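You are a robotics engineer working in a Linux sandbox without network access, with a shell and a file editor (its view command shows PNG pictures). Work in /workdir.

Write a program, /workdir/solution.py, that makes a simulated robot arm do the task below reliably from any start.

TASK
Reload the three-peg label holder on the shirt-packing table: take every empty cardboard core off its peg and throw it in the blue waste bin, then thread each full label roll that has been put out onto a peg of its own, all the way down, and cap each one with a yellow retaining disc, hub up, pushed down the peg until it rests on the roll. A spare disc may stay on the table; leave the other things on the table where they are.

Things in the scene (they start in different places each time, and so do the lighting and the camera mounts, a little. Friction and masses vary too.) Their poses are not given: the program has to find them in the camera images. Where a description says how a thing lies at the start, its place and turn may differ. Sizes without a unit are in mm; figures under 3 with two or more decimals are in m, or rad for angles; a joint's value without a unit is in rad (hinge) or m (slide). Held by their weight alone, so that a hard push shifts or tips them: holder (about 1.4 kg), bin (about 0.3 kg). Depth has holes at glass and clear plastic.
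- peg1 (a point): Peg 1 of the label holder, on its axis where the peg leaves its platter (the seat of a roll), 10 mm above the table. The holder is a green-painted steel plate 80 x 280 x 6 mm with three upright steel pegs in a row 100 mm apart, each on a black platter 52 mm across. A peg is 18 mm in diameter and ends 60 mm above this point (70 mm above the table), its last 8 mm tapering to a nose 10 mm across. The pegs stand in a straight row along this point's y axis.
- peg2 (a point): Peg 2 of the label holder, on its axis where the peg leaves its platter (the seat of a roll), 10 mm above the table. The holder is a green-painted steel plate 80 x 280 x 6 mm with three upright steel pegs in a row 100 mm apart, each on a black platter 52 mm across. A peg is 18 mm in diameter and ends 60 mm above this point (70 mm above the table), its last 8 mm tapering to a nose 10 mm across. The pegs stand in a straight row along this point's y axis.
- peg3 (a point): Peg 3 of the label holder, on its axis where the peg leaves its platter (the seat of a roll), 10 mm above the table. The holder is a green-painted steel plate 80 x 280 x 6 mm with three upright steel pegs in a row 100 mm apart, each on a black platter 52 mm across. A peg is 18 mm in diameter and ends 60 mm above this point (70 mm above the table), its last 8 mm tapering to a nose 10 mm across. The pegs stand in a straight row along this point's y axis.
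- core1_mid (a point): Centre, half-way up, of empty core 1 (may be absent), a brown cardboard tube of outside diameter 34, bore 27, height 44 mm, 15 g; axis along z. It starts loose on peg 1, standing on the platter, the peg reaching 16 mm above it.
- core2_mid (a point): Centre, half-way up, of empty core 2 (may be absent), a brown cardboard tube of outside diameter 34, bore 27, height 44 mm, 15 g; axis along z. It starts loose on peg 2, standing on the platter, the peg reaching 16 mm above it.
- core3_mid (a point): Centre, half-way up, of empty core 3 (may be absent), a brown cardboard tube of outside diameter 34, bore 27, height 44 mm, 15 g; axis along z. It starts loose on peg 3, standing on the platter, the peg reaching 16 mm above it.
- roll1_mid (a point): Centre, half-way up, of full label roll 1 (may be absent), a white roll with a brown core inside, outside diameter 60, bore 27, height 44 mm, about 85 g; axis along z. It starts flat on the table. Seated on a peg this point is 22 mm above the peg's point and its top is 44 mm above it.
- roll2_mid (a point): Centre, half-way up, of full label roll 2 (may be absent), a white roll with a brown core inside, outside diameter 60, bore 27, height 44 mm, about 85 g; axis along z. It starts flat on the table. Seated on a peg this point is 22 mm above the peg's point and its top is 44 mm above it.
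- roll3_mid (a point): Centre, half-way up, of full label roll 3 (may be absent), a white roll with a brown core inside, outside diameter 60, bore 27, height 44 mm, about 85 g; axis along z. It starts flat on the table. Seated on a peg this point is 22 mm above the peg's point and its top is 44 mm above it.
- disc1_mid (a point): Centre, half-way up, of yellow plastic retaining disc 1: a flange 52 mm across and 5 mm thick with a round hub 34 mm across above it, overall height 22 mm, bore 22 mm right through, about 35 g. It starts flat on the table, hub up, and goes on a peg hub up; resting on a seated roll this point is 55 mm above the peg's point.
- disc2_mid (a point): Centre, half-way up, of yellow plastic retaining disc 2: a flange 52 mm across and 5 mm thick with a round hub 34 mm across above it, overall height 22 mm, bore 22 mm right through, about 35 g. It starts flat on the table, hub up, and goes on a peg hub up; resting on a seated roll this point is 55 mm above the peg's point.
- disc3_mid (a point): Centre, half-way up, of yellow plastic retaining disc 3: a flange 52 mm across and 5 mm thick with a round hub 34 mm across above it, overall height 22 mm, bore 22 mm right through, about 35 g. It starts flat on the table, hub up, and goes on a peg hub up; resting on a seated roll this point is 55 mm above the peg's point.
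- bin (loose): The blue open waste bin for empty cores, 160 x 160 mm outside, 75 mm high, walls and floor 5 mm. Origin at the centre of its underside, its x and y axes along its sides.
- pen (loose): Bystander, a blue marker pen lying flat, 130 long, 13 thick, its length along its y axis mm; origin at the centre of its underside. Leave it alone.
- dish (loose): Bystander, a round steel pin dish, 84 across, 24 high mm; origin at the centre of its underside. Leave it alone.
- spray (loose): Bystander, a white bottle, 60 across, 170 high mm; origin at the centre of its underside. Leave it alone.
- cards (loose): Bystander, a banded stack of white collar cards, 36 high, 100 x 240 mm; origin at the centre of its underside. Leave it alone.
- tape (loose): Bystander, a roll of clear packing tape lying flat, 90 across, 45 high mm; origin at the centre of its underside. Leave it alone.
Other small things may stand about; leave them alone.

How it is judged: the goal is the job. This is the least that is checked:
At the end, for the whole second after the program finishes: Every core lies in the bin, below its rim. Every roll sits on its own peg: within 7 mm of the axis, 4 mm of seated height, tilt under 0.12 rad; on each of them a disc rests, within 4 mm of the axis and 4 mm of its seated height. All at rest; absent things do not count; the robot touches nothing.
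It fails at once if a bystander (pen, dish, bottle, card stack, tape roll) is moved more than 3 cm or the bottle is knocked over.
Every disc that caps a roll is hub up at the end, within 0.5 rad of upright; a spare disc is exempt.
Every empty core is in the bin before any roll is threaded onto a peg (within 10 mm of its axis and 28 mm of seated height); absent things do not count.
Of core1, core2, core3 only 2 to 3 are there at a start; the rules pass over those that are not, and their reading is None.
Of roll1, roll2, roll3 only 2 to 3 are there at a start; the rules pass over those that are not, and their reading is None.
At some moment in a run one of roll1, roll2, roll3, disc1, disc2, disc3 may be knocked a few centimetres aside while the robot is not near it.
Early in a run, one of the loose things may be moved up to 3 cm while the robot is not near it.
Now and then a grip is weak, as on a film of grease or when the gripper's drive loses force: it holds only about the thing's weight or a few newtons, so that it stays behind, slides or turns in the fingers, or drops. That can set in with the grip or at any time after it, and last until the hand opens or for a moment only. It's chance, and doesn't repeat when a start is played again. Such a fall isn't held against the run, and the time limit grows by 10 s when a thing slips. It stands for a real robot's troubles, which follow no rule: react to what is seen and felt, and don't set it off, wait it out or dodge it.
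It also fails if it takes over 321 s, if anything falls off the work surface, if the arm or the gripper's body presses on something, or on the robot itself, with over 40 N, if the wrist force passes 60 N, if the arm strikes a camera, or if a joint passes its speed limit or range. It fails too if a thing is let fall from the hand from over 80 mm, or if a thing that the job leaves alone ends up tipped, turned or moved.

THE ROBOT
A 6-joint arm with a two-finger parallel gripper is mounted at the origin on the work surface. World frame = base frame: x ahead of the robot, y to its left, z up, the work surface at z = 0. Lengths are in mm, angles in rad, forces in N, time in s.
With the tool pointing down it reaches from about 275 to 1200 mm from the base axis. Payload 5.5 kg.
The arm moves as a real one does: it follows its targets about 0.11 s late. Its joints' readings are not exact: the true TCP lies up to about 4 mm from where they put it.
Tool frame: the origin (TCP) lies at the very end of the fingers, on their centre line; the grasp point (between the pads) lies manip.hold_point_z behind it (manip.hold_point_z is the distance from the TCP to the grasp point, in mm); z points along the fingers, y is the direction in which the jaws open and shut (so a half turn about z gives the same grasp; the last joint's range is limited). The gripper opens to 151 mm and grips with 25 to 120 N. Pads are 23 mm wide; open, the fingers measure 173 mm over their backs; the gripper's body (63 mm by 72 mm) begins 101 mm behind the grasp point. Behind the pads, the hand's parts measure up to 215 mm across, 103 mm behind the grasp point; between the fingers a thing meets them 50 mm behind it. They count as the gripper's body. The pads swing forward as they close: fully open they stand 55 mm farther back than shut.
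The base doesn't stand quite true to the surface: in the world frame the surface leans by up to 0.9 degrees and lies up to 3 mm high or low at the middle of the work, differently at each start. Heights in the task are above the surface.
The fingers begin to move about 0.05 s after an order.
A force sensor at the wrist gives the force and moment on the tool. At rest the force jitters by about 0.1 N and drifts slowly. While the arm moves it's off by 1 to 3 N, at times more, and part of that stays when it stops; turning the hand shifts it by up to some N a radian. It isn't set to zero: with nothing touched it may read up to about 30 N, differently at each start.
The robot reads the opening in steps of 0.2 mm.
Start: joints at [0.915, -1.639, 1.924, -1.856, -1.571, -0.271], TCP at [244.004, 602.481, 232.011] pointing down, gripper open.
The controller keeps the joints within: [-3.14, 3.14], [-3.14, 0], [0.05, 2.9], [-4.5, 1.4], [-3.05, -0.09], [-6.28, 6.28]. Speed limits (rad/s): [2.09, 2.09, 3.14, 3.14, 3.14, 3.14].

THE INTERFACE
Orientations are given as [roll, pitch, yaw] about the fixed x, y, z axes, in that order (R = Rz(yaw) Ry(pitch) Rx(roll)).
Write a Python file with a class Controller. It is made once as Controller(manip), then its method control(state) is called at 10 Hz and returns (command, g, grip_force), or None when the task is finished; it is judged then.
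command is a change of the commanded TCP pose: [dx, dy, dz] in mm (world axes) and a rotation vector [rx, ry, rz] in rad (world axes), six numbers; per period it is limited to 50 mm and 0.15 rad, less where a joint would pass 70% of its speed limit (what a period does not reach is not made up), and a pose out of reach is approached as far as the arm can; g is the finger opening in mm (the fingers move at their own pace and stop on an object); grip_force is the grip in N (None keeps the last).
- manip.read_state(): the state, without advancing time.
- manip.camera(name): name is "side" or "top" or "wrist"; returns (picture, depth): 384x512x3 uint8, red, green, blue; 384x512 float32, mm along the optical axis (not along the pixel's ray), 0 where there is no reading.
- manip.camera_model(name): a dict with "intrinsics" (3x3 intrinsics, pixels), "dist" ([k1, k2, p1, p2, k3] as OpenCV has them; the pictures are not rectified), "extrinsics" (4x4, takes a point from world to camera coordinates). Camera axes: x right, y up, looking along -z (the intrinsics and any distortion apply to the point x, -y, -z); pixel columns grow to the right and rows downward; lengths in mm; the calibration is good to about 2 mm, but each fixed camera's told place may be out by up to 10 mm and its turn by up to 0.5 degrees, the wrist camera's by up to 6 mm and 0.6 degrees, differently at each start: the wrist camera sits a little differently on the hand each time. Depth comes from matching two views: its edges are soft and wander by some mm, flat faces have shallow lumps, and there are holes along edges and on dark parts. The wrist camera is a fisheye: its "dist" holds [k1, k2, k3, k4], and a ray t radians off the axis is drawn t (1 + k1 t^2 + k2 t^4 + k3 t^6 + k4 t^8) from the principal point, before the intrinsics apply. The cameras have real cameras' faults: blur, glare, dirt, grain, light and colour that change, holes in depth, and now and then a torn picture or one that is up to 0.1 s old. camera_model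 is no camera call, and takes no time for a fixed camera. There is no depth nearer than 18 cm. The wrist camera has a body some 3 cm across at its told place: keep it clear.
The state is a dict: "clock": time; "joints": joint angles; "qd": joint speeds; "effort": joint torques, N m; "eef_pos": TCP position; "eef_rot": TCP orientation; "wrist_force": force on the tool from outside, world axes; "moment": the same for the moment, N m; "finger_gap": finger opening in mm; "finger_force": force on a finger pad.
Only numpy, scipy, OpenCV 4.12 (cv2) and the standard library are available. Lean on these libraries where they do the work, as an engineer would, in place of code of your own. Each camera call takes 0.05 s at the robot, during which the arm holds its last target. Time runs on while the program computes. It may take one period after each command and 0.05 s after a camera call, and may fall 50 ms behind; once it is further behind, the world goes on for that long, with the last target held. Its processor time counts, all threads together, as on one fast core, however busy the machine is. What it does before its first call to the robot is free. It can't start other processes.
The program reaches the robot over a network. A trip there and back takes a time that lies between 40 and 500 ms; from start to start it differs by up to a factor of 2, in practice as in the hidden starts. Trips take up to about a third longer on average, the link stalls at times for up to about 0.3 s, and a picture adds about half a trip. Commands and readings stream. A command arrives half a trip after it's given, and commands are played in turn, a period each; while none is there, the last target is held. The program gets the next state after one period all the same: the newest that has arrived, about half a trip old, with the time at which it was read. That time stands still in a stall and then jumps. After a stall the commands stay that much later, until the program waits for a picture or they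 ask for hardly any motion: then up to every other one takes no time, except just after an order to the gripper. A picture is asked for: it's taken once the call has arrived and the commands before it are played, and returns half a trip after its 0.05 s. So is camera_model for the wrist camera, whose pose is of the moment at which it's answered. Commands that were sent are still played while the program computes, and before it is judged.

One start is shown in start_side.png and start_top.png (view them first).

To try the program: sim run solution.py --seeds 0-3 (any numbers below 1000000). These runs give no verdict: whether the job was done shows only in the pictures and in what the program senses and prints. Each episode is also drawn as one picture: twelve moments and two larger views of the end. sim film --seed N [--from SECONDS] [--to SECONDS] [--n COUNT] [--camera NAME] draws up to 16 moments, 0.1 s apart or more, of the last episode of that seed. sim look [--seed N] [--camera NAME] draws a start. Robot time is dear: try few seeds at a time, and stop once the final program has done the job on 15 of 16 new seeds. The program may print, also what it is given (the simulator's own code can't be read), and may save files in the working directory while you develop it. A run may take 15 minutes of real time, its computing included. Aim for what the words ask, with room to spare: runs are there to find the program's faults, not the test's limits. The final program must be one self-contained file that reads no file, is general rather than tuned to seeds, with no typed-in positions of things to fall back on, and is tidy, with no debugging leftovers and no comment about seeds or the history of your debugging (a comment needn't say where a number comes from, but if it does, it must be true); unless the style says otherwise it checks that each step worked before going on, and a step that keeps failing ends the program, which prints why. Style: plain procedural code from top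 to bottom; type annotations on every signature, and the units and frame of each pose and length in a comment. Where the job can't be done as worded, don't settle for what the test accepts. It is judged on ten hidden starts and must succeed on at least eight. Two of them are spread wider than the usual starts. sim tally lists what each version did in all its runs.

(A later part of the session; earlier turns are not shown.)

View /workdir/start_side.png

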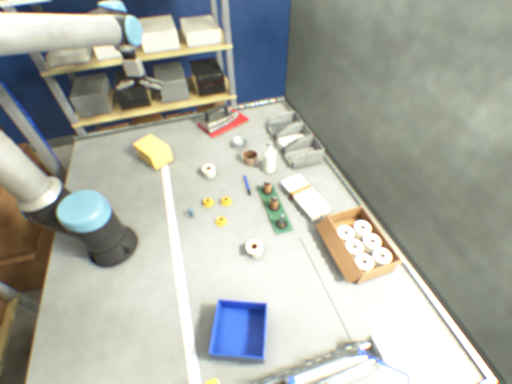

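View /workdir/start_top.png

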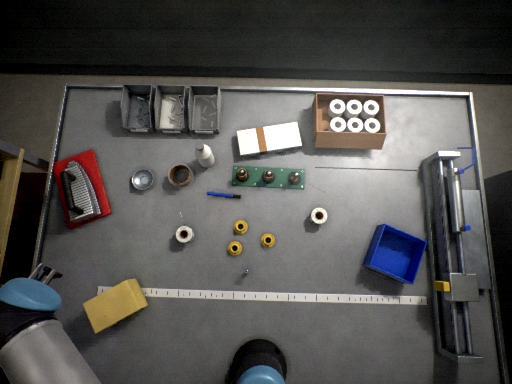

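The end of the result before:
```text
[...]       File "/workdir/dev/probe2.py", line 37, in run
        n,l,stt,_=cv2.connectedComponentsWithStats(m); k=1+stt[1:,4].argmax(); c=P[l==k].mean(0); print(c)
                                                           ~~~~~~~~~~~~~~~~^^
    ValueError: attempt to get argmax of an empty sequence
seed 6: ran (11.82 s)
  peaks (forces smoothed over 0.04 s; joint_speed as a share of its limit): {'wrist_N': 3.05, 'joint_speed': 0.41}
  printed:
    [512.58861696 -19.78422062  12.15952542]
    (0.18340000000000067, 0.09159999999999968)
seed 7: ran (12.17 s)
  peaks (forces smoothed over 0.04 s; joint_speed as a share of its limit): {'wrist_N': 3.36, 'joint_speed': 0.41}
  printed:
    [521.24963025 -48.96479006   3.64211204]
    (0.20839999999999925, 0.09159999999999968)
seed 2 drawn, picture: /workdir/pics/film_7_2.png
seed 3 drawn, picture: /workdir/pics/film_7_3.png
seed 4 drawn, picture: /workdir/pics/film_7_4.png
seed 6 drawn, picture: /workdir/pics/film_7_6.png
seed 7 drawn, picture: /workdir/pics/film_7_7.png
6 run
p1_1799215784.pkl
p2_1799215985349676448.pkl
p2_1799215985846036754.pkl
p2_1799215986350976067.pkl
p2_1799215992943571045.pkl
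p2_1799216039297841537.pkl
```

```bash
cd /workdir; cat > dev/v3.py <<'E'
import pickle,glob,cv2,numpy as np
rows=[];rows2=[]
for f in sorted(glob.glob('data/p2_*')):
    shots,log=pickle.load(open(f,'rb'))
    col=lambda d,a,b:cv2.applyColorMap(np.clip((d-a)/(b-a)*255,0,255).astype('u1'),cv2.COLORMAP_TURBO)
    rows.append(np.hstack([shots[2][1][...,::-1],shots[4][1][...,::-1],shots[6][1][...,::-1],col(shots[6][2],0,500)]))
    rows2.append(np.hstack([shots[0][1][...,::-1],col(shots[0][2],900,1400),col(shots[1][2],900,1400)]))
cv2.imwrite('m.png',np.vstack(rows));cv2.imwrite('m2.png',np.vstack(rows2))
E
python3 dev/v3.py
```

View /workdir/m.png

View /workdir/m2.png

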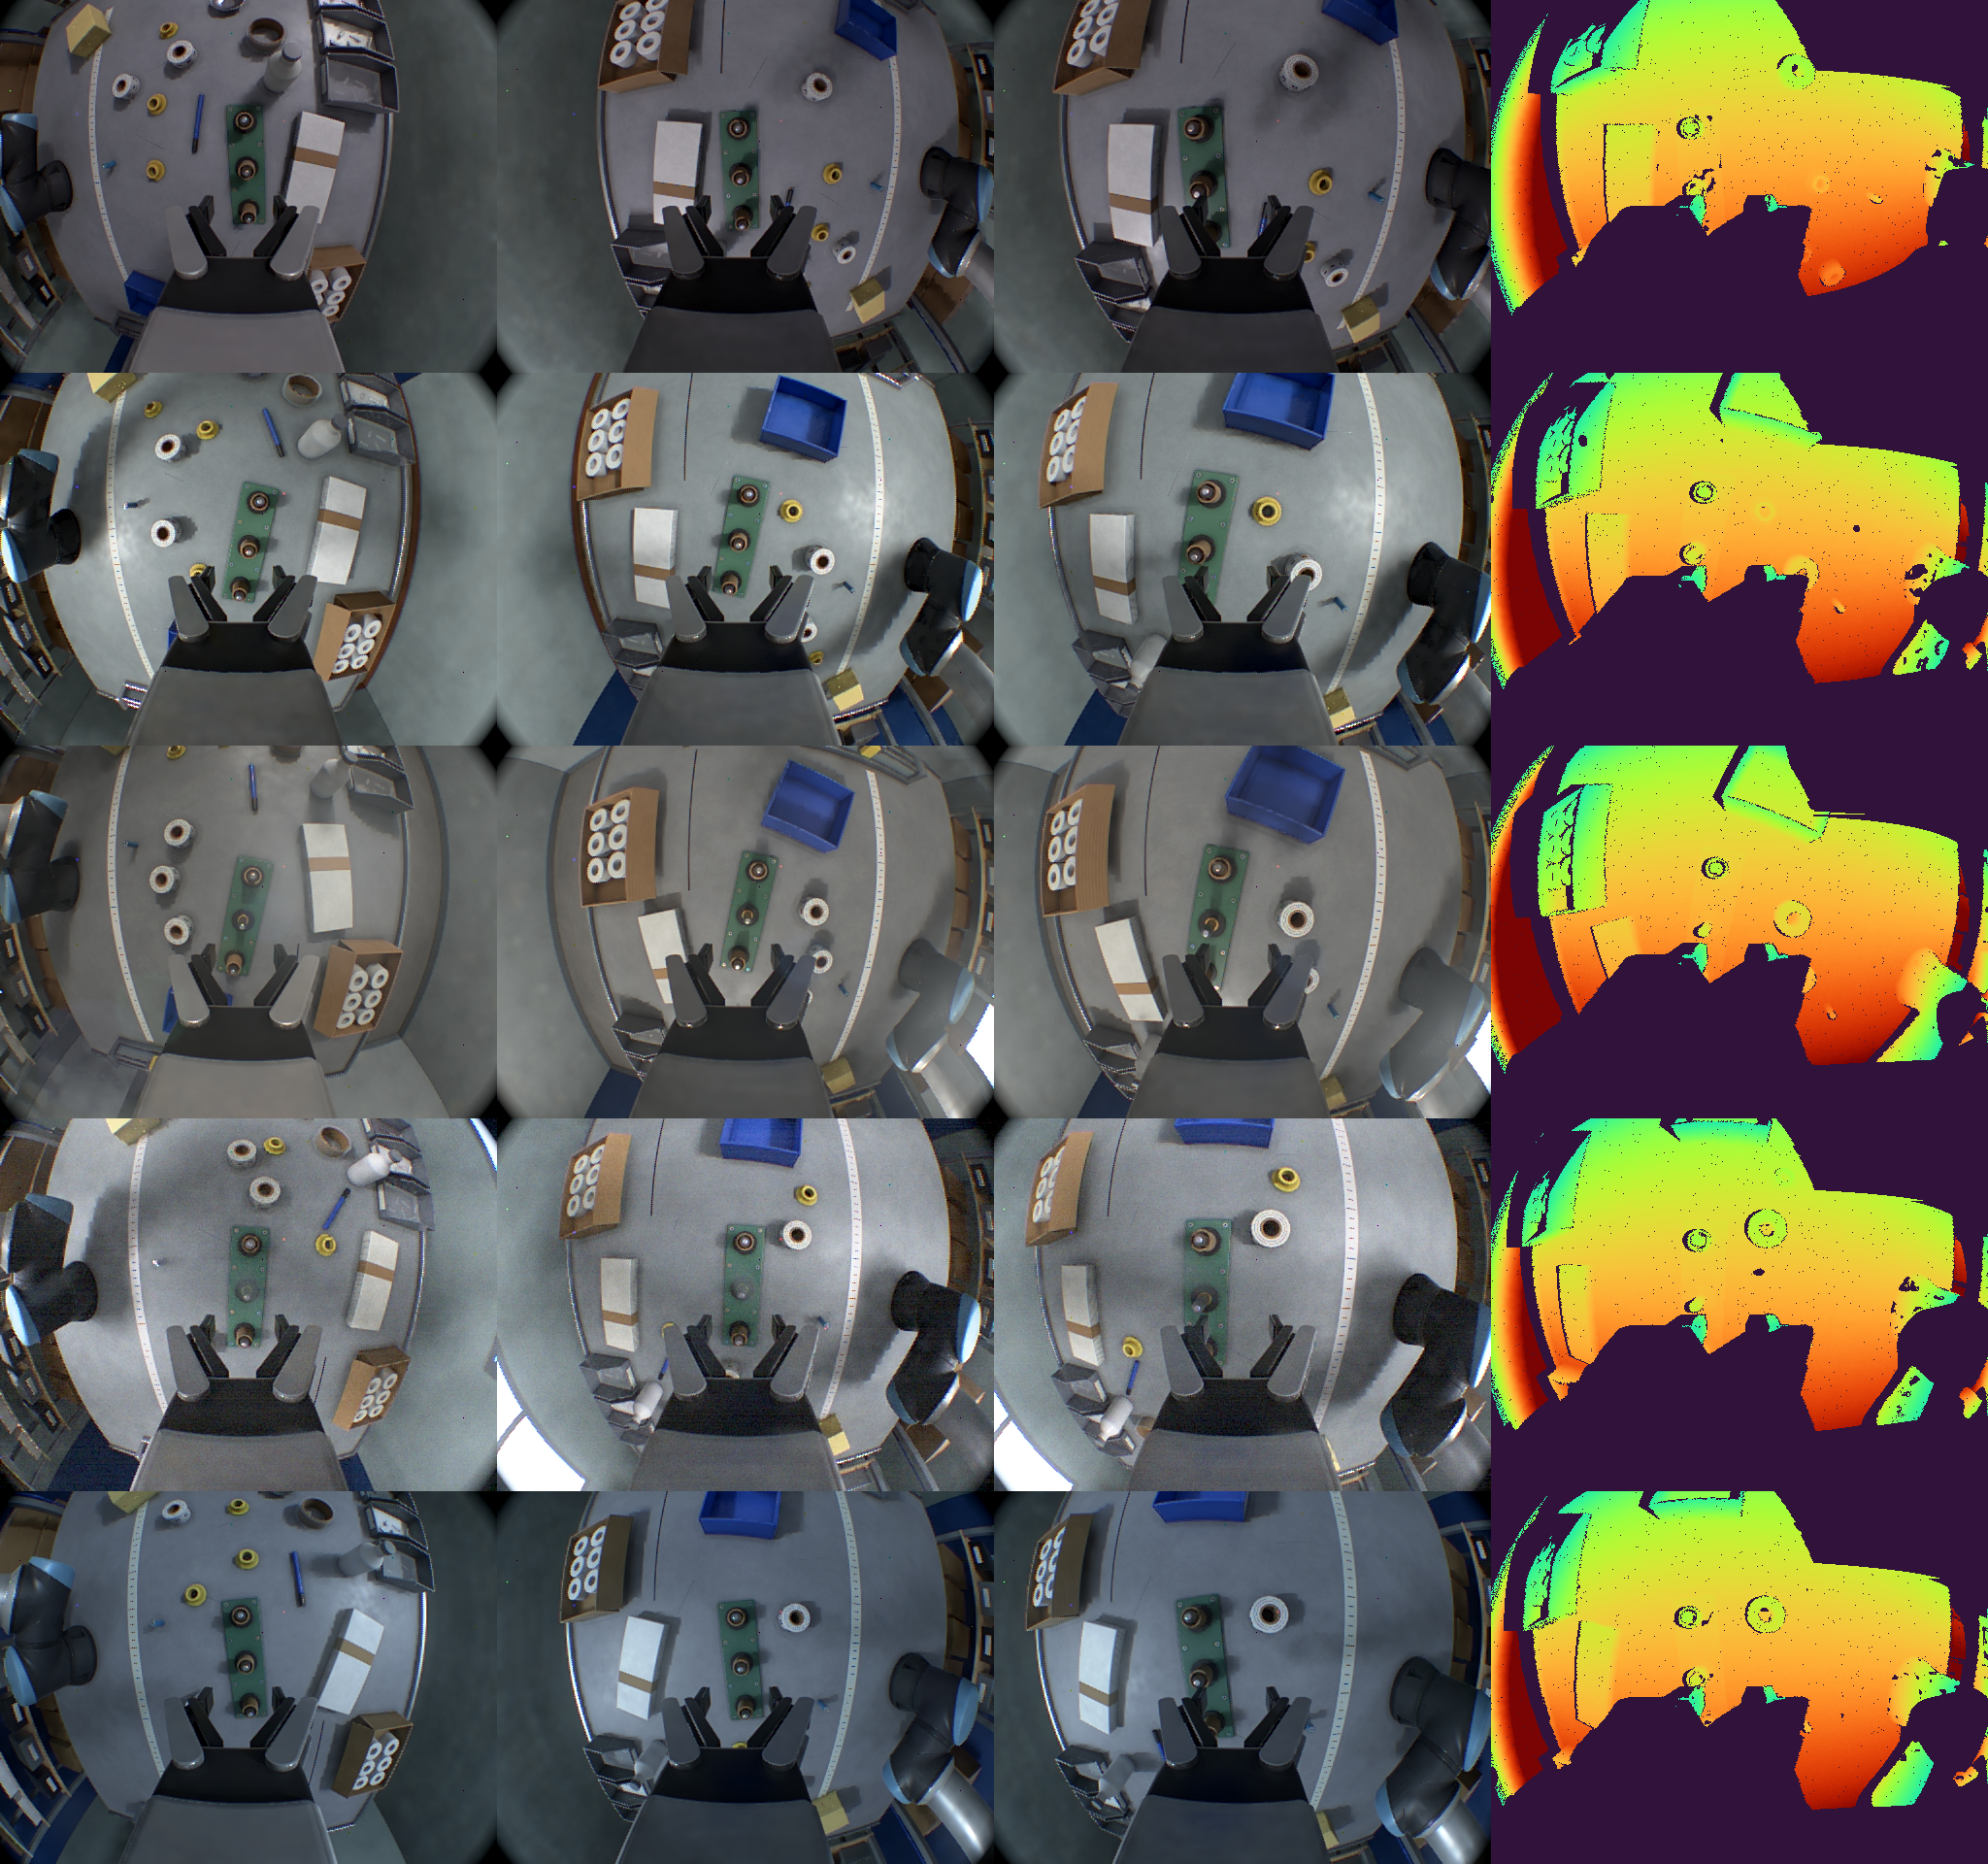

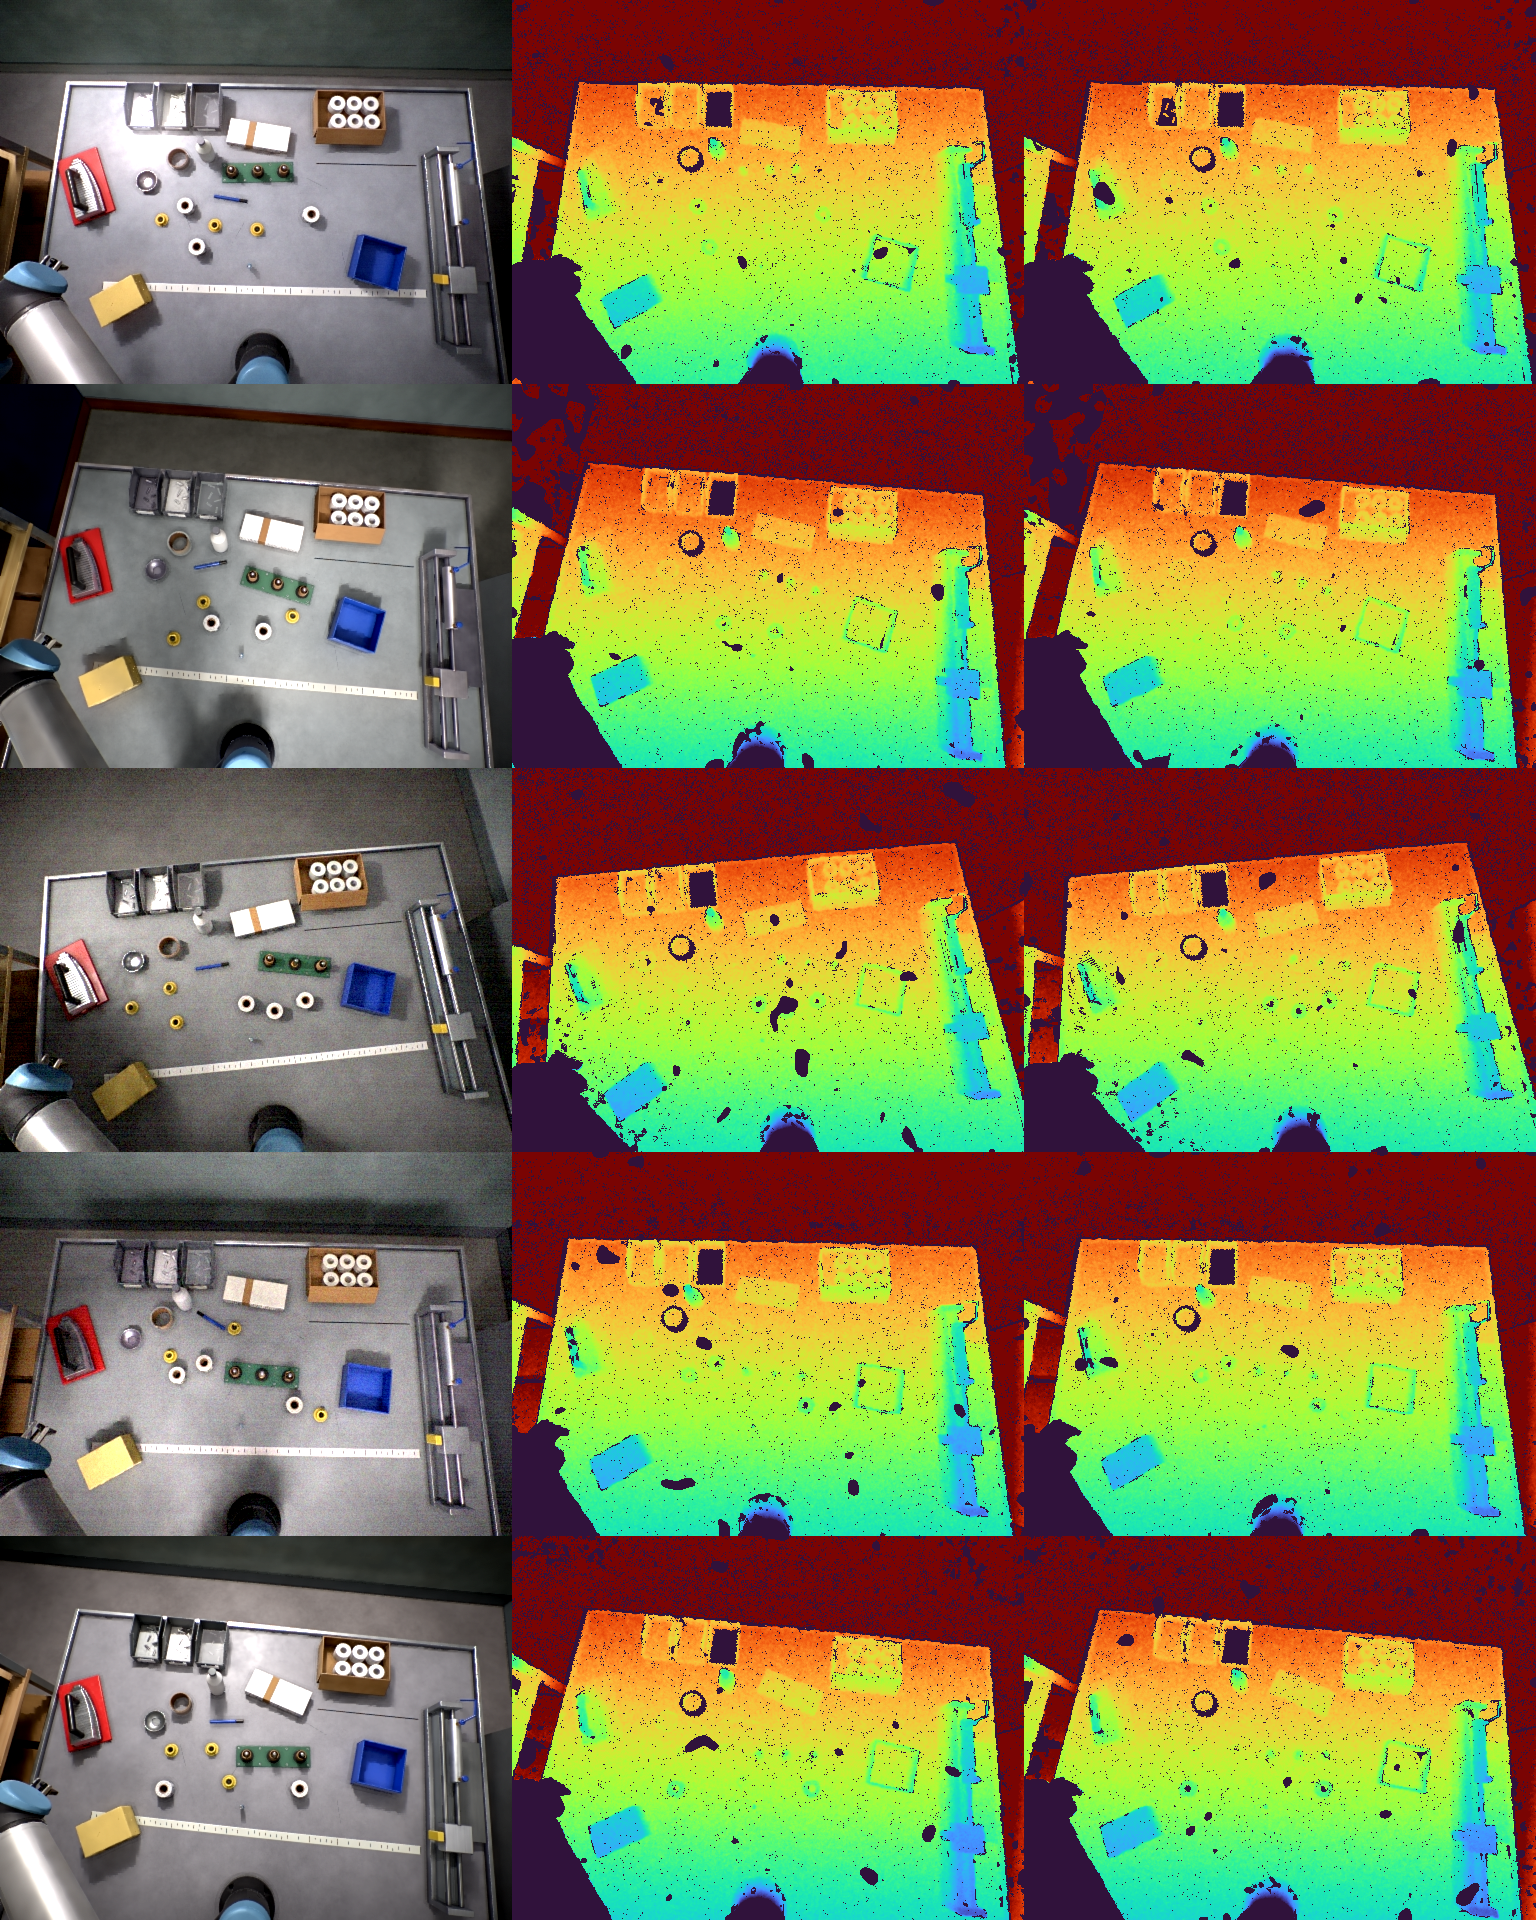

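```bash
cd /workdir; cat > dev/perc0.py <<'E'
import pickle,glob,cv2,numpy as np,time
from scipy.spatial.transform import Rotation as Rot
np.set_printoptions(precision=3,suppress=True,linewidth=150)
def cloud(n,d,cm):
    u,v=np.meshgrid(np.arange(512.),np.arange(384.)); px=np.stack([u,v],-1).reshape(-1,1,2)
    xy=(cv2.fisheye.undistortPoints if n=='wrist' else cv2.undistortPoints)(px,cm['intrinsics'],cm['dist']).reshape(384,512,2)
    P=np.stack([xy[...,0]*d,-xy[...,1]*d,-d],-1); T=np.linalg.inv(cm['extrinsics'])
    return P@T[:3,:3].T+T[:3,3]
rows=[]
for f in sorted(glob.glob('data/p[12]_*')):
  shots,log=pickle.load(open(f,'rb')); row=[]
  for k in (0,4,6):
    n,im,d,cm,st=shots[k]
    P=cloud(n,d,cm); z=np.where(d>0,P[...,2],np.nan)
    m=(abs(z)<25)&(P[...,0]>300)&(P[...,0]<800)&(abs(P[...,1])<400)
    A=np.c_[P[m][:,:2]-[550,0],np.ones(m.sum())]; b=z[m]
    for i in range(6):
        c=np.linalg.lstsq(A,b,rcond=None)[0]; r=b-A@c; kk=abs(r)<2.5*r.std(); A=A[kk];b=b[kk]
    w=np.median(im[m],0); print(n,c,round(r.std(),2),w)
    f3=cv2.GaussianBlur(im.astype('f4'),(0,0),0.8)/w; r,g,b=f3.transpose(2,0,1); s=f3.mean(2)+0.15
    o=np.clip(f3*110,0,255).astype('u1')[...,::-1].copy()//2
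    o[(g-np.maximum(r,b))/s>0.08]=(0,255,0)
    o[((np.minimum(r,g)-b)/s>0.2)&(abs(r-g)<0.6*(g-b))]=(0,255,255)
    o[((r-b)/s>0.2)&(r-g>=0.6*(g-b))]=(0,100,255)
    o[(b-np.maximum(r,g))/s>0.3]=(255,0,0)
    row.append(cv2.resize(o[10:310,70:470],(660,495),interpolation=cv2.INTER_NEAREST))
  rows.append(np.hstack(row))
cv2.imwrite('m.png',np.vstack(rows[:3]));cv2.imwrite('m2.png',np.vstack(rows[3:]))
E
python3 dev/perc0.py
```

View /workdir/m.png

View /workdir/m2.png

```text
top [-0.017  0.007 -6.685] 5.28 [187. 193. 209.]
wrist [-0.018 -0.005  0.728] 1.27 [69. 71. 76.]
wrist [-0.018 -0.006  0.458] 1.15 [68. 70. 74.]
top [ 0.016 -0.001  1.427] 5.13 [171. 168. 178.]
wrist [ 0.017  0.005 -2.422] 1.2 [ 93.  93. 101.]
wrist [ 0.017  0.005 -2.101] 0.94 [91. 90. 98.]
top [-0.011 -0.003 -3.247] 5.16 [158. 161. 163.]
wrist [-0.01  -0.002 -1.295] 1.34 [134. 142. 144.]
wrist [-0.01  -0.002 -1.406] 0.99 [129. 136. 138.]
top [0.007 0.011 7.519] 5.11 [147. 144. 141.]
wrist [-0.006  0.008 -0.146] 1.47 [118. 118. 116.]
wrist [-0.006  0.008 -0.984] 1.02 [116. 116. 114.]
top [-0.009 -0.005  6.257] 5.06 [162. 158. 159.]
wrist [-0.01   0.004  7.599] 1.16 [129. 133. 140.]
wrist [-0.011  0.004  7.517] 0.92 [127. 132. 137.]
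top [ 0.013  0.01  -0.678] 4.97 [165. 161. 165.]
wrist [0.002 0.017 2.961] 1.18 [ 88. 100. 115.]
wrist [0.002 0.017 2.408] 0.93 [ 87.  99. 114.]
```

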